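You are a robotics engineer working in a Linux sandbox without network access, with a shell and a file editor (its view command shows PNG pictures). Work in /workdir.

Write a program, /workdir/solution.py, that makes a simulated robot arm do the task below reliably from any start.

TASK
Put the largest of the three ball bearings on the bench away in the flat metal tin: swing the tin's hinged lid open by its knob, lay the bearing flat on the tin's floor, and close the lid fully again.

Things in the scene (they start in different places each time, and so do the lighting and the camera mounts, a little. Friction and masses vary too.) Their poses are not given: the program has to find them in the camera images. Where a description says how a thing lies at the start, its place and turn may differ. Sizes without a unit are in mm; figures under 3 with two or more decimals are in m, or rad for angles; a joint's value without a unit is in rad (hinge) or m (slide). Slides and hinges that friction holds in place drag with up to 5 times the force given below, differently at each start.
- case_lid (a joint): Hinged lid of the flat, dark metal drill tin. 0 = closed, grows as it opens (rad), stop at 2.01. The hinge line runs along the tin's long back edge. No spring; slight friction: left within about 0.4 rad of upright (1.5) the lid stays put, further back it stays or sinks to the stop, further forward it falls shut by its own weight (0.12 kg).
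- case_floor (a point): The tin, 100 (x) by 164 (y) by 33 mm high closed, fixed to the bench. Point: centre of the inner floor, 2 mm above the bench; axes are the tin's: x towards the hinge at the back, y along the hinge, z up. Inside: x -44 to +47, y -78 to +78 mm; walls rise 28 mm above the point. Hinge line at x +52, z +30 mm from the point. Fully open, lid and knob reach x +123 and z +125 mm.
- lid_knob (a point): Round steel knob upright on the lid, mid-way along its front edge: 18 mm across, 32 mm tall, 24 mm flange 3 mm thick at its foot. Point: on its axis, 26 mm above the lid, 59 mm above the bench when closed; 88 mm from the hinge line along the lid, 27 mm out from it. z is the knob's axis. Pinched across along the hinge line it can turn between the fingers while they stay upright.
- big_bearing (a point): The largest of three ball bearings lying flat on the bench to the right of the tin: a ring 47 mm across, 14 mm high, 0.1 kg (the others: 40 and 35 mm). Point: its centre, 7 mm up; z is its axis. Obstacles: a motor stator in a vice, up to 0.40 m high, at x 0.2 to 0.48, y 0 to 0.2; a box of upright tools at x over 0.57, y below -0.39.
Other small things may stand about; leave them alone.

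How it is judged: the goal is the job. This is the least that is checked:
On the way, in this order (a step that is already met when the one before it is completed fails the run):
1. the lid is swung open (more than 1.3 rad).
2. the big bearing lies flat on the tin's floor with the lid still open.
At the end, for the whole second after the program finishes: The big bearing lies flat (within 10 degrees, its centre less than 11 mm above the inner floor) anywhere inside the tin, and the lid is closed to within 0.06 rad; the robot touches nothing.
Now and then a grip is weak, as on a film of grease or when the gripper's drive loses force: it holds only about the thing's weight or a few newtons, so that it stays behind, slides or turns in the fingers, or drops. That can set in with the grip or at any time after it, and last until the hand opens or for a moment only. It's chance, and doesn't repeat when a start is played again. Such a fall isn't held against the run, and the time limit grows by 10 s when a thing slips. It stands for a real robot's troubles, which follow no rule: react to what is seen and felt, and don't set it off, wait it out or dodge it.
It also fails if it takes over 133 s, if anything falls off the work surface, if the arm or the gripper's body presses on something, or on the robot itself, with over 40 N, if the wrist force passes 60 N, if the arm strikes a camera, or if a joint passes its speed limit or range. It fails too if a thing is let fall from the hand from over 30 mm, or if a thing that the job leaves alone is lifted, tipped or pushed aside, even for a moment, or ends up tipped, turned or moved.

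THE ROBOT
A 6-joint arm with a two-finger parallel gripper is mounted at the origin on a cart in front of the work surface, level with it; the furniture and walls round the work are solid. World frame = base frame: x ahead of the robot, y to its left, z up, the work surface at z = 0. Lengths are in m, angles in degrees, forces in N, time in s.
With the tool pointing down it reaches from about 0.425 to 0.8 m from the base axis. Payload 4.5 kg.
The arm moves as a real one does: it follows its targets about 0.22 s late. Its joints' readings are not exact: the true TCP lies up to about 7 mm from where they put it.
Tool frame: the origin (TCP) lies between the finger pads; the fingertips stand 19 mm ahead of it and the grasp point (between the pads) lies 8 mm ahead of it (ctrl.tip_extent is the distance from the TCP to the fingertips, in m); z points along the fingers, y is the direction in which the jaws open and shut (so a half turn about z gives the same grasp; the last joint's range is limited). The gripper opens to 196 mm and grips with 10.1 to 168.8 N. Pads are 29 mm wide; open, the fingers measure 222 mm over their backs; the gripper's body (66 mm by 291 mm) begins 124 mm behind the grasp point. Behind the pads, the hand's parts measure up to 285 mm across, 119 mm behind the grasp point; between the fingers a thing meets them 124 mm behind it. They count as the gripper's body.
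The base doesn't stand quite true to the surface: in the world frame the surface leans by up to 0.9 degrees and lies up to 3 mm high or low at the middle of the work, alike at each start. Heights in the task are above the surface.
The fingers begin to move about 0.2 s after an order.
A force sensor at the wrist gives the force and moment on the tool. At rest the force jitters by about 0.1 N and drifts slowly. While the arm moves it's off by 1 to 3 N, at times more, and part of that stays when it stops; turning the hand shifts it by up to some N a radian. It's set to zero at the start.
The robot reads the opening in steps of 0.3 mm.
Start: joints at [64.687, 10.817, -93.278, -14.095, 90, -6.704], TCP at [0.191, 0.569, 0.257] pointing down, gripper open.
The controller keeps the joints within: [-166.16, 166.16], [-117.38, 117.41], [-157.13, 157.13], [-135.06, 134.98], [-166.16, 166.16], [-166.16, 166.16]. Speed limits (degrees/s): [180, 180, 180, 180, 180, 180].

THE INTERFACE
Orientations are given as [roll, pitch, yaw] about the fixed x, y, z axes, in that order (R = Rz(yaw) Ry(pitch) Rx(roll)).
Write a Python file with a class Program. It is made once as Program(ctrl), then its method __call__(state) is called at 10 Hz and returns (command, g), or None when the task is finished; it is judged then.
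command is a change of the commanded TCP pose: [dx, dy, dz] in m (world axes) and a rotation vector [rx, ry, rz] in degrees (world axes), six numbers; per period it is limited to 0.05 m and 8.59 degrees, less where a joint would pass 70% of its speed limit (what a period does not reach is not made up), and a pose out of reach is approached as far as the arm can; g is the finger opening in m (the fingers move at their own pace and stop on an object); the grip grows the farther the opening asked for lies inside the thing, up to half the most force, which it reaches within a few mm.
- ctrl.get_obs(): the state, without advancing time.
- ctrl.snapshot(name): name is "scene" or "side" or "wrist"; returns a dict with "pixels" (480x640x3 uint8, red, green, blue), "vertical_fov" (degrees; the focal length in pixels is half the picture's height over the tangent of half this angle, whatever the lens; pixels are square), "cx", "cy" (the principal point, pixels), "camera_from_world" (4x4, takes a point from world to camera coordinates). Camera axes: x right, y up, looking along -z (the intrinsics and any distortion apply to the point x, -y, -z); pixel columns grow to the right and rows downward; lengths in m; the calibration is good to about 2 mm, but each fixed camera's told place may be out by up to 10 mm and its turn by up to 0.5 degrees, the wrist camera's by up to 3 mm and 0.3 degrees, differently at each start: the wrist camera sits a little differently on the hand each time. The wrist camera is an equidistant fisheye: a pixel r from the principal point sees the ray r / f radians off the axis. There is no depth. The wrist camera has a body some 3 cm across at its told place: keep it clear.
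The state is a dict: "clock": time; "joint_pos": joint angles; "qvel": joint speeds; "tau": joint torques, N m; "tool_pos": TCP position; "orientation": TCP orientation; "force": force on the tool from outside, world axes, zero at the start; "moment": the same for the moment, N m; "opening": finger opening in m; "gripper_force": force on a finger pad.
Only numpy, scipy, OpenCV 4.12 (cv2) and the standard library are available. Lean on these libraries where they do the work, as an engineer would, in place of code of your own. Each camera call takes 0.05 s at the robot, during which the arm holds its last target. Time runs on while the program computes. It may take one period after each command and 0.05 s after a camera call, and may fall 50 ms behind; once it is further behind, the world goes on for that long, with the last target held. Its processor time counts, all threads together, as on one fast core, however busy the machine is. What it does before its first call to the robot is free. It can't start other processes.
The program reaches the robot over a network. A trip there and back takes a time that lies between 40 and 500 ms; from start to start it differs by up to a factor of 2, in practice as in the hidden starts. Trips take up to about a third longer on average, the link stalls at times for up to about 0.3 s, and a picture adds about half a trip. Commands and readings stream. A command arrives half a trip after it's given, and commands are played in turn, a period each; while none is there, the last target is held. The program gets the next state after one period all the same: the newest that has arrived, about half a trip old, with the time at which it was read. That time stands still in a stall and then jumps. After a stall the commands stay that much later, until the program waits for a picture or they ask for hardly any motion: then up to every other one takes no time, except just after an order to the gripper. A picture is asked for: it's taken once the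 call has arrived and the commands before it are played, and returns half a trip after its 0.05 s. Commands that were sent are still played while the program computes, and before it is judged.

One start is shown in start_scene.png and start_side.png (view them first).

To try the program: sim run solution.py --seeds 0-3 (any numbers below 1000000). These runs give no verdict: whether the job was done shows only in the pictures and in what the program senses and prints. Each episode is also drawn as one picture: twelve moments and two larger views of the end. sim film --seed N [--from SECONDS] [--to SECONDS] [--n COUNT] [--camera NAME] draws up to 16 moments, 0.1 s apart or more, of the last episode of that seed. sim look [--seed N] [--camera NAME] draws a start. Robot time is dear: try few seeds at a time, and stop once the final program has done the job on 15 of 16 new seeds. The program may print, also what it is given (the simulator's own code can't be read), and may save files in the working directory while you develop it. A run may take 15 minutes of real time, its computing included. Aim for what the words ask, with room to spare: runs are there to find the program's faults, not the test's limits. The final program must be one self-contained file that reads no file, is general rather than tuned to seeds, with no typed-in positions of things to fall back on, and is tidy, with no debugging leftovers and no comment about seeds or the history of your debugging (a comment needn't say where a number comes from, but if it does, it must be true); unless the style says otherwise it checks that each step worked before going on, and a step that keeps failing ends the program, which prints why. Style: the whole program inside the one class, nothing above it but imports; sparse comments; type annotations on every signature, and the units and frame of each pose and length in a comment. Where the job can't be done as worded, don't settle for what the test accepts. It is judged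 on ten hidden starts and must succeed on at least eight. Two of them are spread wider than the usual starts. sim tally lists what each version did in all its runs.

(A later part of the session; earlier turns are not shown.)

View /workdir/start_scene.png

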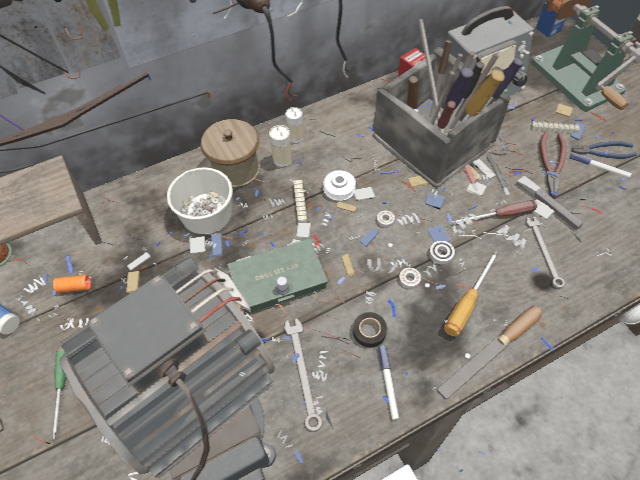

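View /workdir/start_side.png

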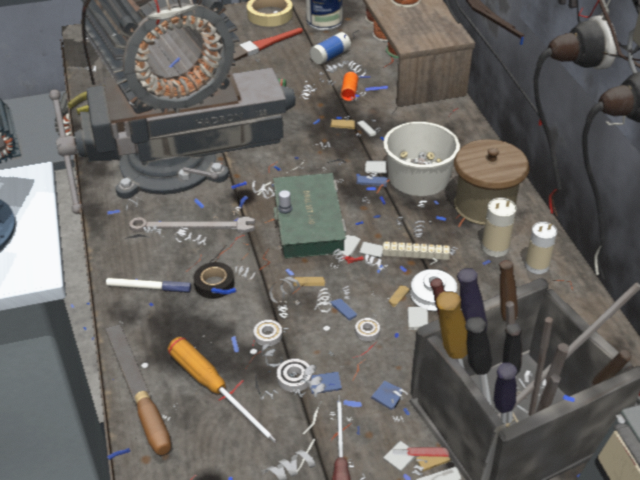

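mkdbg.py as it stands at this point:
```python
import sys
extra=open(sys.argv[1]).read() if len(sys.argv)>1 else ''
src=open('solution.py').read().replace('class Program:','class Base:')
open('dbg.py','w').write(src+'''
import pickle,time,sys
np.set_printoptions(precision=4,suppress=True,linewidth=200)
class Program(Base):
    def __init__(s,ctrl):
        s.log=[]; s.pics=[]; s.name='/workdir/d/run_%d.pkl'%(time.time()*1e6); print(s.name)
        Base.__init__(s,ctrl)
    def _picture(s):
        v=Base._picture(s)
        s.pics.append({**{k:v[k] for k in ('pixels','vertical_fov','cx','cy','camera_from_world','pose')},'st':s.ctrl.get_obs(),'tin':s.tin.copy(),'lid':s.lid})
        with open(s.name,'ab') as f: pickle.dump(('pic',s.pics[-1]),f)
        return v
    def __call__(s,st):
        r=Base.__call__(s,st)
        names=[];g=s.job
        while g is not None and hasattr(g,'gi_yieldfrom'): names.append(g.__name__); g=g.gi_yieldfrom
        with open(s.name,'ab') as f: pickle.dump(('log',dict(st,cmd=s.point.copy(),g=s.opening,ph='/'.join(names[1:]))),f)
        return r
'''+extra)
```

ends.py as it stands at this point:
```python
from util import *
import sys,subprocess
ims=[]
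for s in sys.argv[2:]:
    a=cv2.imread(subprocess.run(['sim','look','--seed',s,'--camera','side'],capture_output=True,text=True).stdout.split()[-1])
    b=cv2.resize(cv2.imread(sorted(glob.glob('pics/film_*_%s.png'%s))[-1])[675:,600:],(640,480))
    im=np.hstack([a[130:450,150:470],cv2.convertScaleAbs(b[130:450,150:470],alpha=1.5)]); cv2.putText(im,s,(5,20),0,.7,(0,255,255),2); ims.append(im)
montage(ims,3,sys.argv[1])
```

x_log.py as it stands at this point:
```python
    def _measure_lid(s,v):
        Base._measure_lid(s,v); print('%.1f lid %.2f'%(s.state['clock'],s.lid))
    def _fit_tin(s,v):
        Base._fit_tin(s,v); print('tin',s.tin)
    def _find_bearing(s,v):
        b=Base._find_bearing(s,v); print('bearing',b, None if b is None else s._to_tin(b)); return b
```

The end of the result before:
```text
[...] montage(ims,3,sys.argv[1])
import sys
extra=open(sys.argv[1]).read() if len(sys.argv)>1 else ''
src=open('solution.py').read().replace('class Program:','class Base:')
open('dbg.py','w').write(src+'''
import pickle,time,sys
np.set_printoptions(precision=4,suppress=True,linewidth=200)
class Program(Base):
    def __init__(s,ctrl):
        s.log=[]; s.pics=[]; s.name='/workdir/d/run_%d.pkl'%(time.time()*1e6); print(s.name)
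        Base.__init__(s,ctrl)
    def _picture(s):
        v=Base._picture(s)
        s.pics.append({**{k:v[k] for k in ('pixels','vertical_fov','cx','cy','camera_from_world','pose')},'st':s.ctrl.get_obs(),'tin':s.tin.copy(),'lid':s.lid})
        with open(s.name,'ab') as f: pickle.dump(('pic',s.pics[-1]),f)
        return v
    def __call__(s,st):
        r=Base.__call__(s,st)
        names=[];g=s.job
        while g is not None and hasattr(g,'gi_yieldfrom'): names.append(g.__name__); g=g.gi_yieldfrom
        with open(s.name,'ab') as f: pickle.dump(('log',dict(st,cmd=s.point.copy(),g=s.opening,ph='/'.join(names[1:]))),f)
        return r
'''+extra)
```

```bash
cd /workdir && sed -i "s/Base._fit_tin(s,v); print('tin',s.tin)/r=Base._fit_tin(s,v); print('tin',r,s.tin); return r/" x_log.py x_slip.py && python3 mkdbg.py x_log.py && sim run dbg.py --seeds 2000 2>&1 | tail -30; python3 mkdbg.py x_slip.py && sim run dbg.py --seeds 2 2>&1 | tail -40
```

```text
seed 2000: ran (64.86 s, 0.79 s of it while the program computed)
  peaks (forces smoothed over 0.04 s; joint_speed as a share of its limit): {'wrist_N': 22.32, 'joint_speed': 0.36}
  printed:
    /workdir/d/run_1799221644793217.pkl
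    tin True [ 0.5406 -0.2569 -0.0067 -0.0047]
    bearing [ 0.5418 -0.4175 -0.0031] [ 0.002  -0.1606  0.0036]
    tin True [ 0.54   -0.256  -0.0051 -0.0039]
    18.7 lid 1.70
    44.2 lid 1.70
    bearing [ 0.528  -0.2853 -0.0057] [-0.012  -0.0294 -0.0005]
    63.0 lid 0.00
    Done: the bearing is in the tin and the lid is shut.
seed 2000 drawn, picture: /workdir/pics/film_57_2000.png
1 run
seed 2: ran (94.61 s, 0.57 s of it while the program computed)
  peaks (forces smoothed over 0.04 s; joint_speed as a share of its limit): {'wrist_N': 12.16, 'joint_speed': 0.31}
  printed:
    /workdir/d/run_1799221695906513.pkl
    tin True [ 0.5407 -0.1265 -0.0096 -0.1701]
    bearing [ 0.5228 -0.3008 -0.0064] [ 0.0118 -0.1749  0.0032]
    tin True [ 0.5396 -0.127  -0.0059 -0.1709]
    14.3 FAULT ('open', 1.3)
    No firm grip on the knob.
    19.0 lid 1.36
    20.9 lid 1.36
    The lid is at 1.36 rad, not open.
    30.7 lid 1.70
    40.9 FAULT ('lift', 0)
    The bearing slipped out of the fingers.
    45.7 lid 1.70
    bearing [ 0.522  -0.2997 -0.0059] [ 0.012  -0.1732  0.0001]
    69.4 lid 1.70
    bearing [ 0.5229 -0.1543 -0.0053] [-0.0118 -0.0297  0.0006]
    77.5 FAULT ('shut', 0.4)
    92.6 lid 0.00
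    Done: the bearing is in the tin and the lid is shut.
seed 2 drawn, picture: /workdir/pics/film_58_2.png
1 run
```

```bash
cd /workdir && sim run solution.py --seeds 3000-3007 2>&1 | tail -60; python3 ends.py o.png 3000 3001 3002 3003 3004 3005 3006 3007 2000
```

View /workdir/o.png

```text
seed 3000: ran (62.0 s, 0.58 s of it while the program computed)
  peaks (forces smoothed over 0.04 s; joint_speed as a share of its limit): {'wrist_N': 21.42, 'joint_speed': 0.3}
  printed:
    Done: the bearing is in the tin and the lid is shut.
seed 3001: ran (64.93 s, 0.68 s of it while the program computed)
  peaks (forces smoothed over 0.04 s; joint_speed as a share of its limit): {'wrist_N': 24.57, 'joint_speed': 0.25}
  printed:
    Done: the bearing is in the tin and the lid is shut.
seed 3002: ran (65.53 s, 0.65 s of it while the program computed)
  peaks (forces smoothed over 0.04 s; joint_speed as a share of its limit): {'wrist_N': 22.94, 'joint_speed': 0.25}
  printed:
    Done: the bearing is in the tin and the lid is shut.
seed 3003: ran (63.69 s, 0.53 s of it while the program computed)
  peaks (forces smoothed over 0.04 s; joint_speed as a share of its limit): {'wrist_N': 21.74, 'joint_speed': 0.23}
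  printed:
    Done: the bearing is in the tin and the lid is shut.
seed 3004: ran (65.97 s, 0.54 s of it while the program computed)
  peaks (forces smoothed over 0.04 s; joint_speed as a share of its limit): {'wrist_N': 23.54, 'joint_speed': 0.23}
  printed:
    Done: the bearing is in the tin and the lid is shut.
seed 3005: ran (61.15 s, 0.61 s of it while the program computed)
  peaks (forces smoothed over 0.04 s; joint_speed as a share of its limit): {'wrist_N': 20.82, 'joint_speed': 0.23}
  printed:
    Done: the bearing is in the tin and the lid is shut.
seed 3006: ran (60.9 s, 0.53 s of it while the program computed)
  peaks (forces smoothed over 0.04 s; joint_speed as a share of its limit): {'wrist_N': 21.57, 'joint_speed': 0.23}
  printed:
    Done: the bearing is in the tin and the lid is shut.
seed 3007: ran (65.54 s, 0.57 s of it while the program computed)
  peaks (forces smoothed over 0.04 s; joint_speed as a share of its limit): {'wrist_N': 24.49, 'joint_speed': 0.23}
  printed:
    Done: the bearing is in the tin and the lid is shut.
seed 3000 drawn, picture: /workdir/pics/film_66_3000.png
seed 3001 drawn, picture: /workdir/pics/film_66_3001.png
seed 3002 drawn, picture: /workdir/pics/film_66_3002.png
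seed 3003 drawn, picture: /workdir/pics/film_66_3003.png
seed 3004 drawn, picture: /workdir/pics/film_66_3004.png
seed 3005 drawn, picture: /workdir/pics/film_66_3005.png
seed 3006 drawn, picture: /workdir/pics/film_66_3006.png
seed 3007 drawn, picture: /workdir/pics/film_66_3007.png
8 run
```

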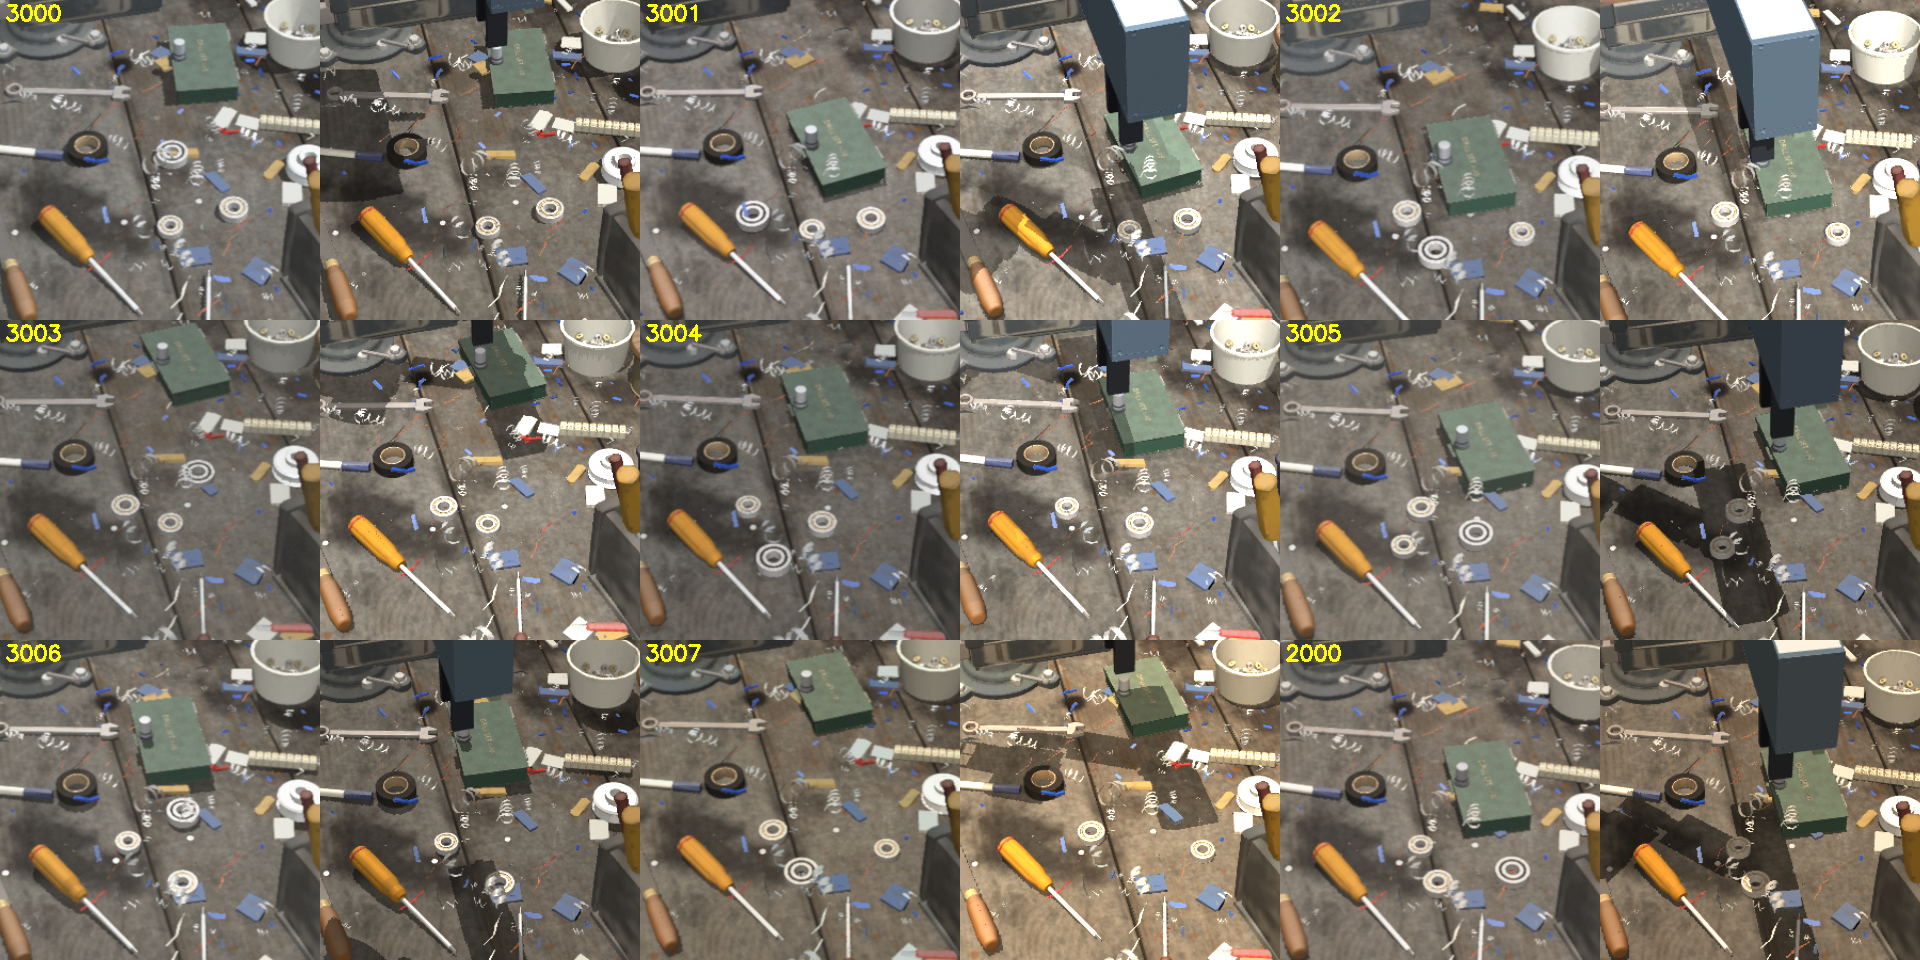

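```bash
cd /workdir && sim run solution.py --seeds 3008-3015 2>&1 | grep -v drawn | tail -60; python3 ends.py o.png 3008 3009 3010 3011 3012 3013 3014 3015 2
```

View /workdir/o.png

```bash
cd /workdir && sim tally | tail -80; python3 -m pyflakes solution.py 2>&1 | head; awk 'length>120' solution.py; for n in $(grep -oE '\b[A-Z][A-Z_]{2,}\b' solution.py | sort -u); do c=$(grep -cw $n solution.py); [ $c -lt 2 ] && echo once $n; done
```

```text
seed 3008: ran (59.45 s, 0.51 s of it while the program computed)
  peaks (forces smoothed over 0.04 s; joint_speed as a share of its limit): {'wrist_N': 21.04, 'joint_speed': 0.25}
  printed:
    Done: the bearing is in the tin and the lid is shut.
seed 3009: ran (64.94 s, 0.47 s of it while the program computed)
  peaks (forces smoothed over 0.04 s; joint_speed as a share of its limit): {'wrist_N': 23.33, 'joint_speed': 0.24}
  printed:
    Done: the bearing is in the tin and the lid is shut.
seed 3010: ran (65.32 s, 0.6 s of it while the program computed)
  peaks (forces smoothed over 0.04 s; joint_speed as a share of its limit): {'wrist_N': 21.8, 'joint_speed': 0.36}
  printed:
    Done: the bearing is in the tin and the lid is shut.
seed 3011: ran (61.82 s, 0.49 s of it while the program computed)
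  peaks (forces smoothed over 0.04 s; joint_speed as a share of its limit): {'wrist_N': 21.23, 'joint_speed': 0.23}
  printed:
    Done: the bearing is in the tin and the lid is shut.
seed 3012: ran (60.23 s, 0.55 s of it while the program computed)
  peaks (forces smoothed over 0.04 s; joint_speed as a share of its limit): {'wrist_N': 18.12, 'joint_speed': 0.23}
  printed:
    Done: the bearing is in the tin and the lid is shut.
seed 3013: ran (64.39 s, 0.6 s of it while the program computed)
  peaks (forces smoothed over 0.04 s; joint_speed as a share of its limit): {'wrist_N': 23.26, 'joint_speed': 0.23}
  printed:
    Done: the bearing is in the tin and the lid is shut.
seed 3014: ran (60.7 s, 0.59 s of it while the program computed)
  peaks (forces smoothed over 0.04 s; joint_speed as a share of its limit): {'wrist_N': 19.08, 'joint_speed': 0.23}
  printed:
    Done: the bearing is in the tin and the lid is shut.
seed 3015: ran (67.1 s, 0.82 s of it while the program computed)
  peaks (forces smoothed over 0.04 s; joint_speed as a share of its limit): {'wrist_N': 22.01, 'joint_speed': 0.36}
  printed:
    Done: the bearing is in the tin and the lid is shut.
8 run
```

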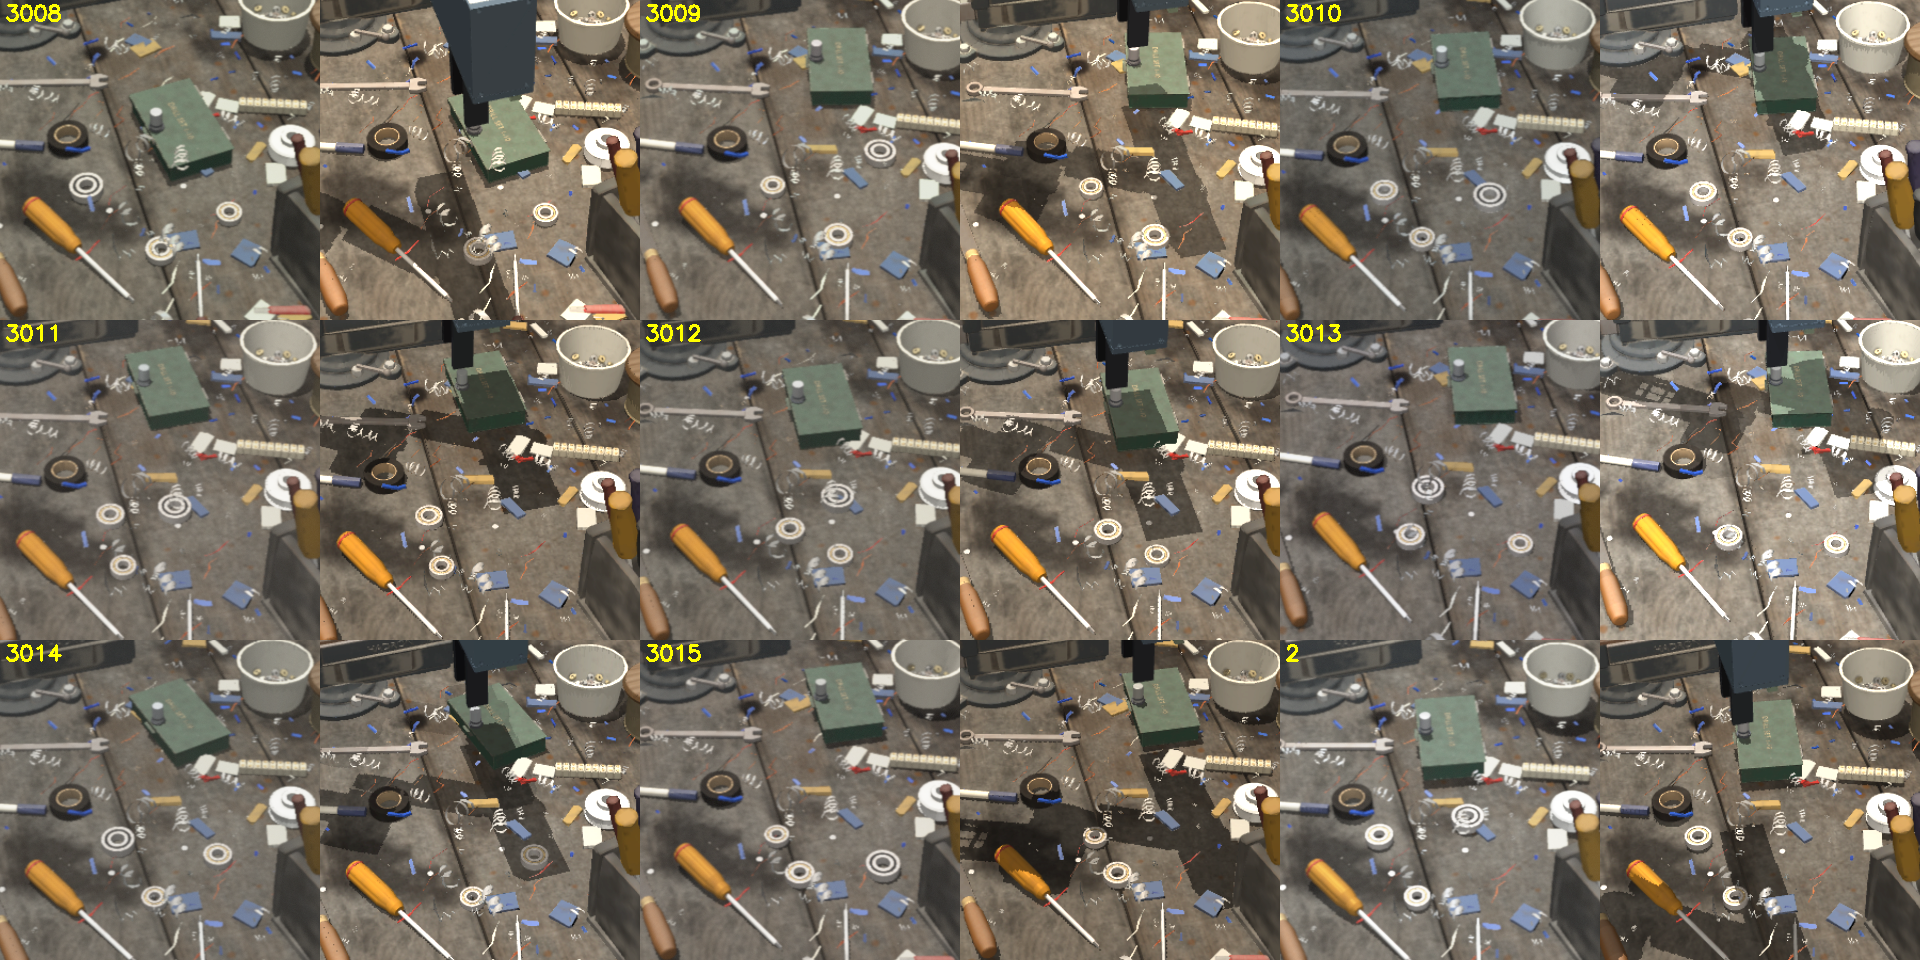

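```text
versions 1-5: 12 runs
version 6, dbg.py: 4 runs, on seeds 3,10-11,14; peak wrist force 39 N, highest fall 0 mm, largest shift of a thing to be left alone 0 mm
version 7, dbg.py: 4 runs, on seeds 14,20-22; peak wrist force 63 N, highest fall 0 mm, largest shift of a thing to be left alone 0 mm
version 8, dbg.py: 4 runs, on seeds 14,21,30-31; peak wrist force 23 N, highest fall 1 mm, largest shift of a thing to be left alone 0 mm
version 9, dbg.py: 4 runs, on seeds 1-2,30-31; peak wrist force 61 N, highest fall 27 mm, largest shift of a thing to be left alone 0 mm
version 10, dbg.py: 2 runs, on seeds 1,12; peak wrist force 14 N, highest fall 33 mm, largest shift of a thing to be left alone 0 mm
version 11, solution.py: 16 runs, on seeds 1000-1015; peak wrist force 26 N, highest fall 0 mm, largest shift of a thing to be left alone 0 mm
version 12, dbg.py: 1 runs, on seeds 1007; peak wrist force 22 N, highest fall 0 mm, largest shift of a thing to be left alone 0 mm
version 13, solution.py: 8 runs, on seeds 1007,2000-2006; peak wrist force 62 N, highest fall 1 mm, largest shift of a thing to be left alone 0 mm
version 14, dbg.py: 1 runs, on seeds 2000; peak wrist force 11 N, highest fall 0 mm, largest shift of a thing to be left alone 0 mm
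version 15, dbg.py: 1 runs, on seeds 2000; peak wrist force 22 N, highest fall 0 mm, largest shift of a thing to be left alone 0 mm
version 16, dbg.py: 1 runs, on seeds 2; peak wrist force 12 N, highest fall 0 mm, largest shift of a thing to be left alone 0 mm
version 17, solution.py as it stands: 16 runs, on seeds 3000-3015; peak wrist force 25 N, highest fall 1 mm, largest shift of a thing to be left alone 0 mm
once BORDER_CONSTANT
once INTER_LINEAR
once MORPH_OPEN
once TCP
once ZYX
```

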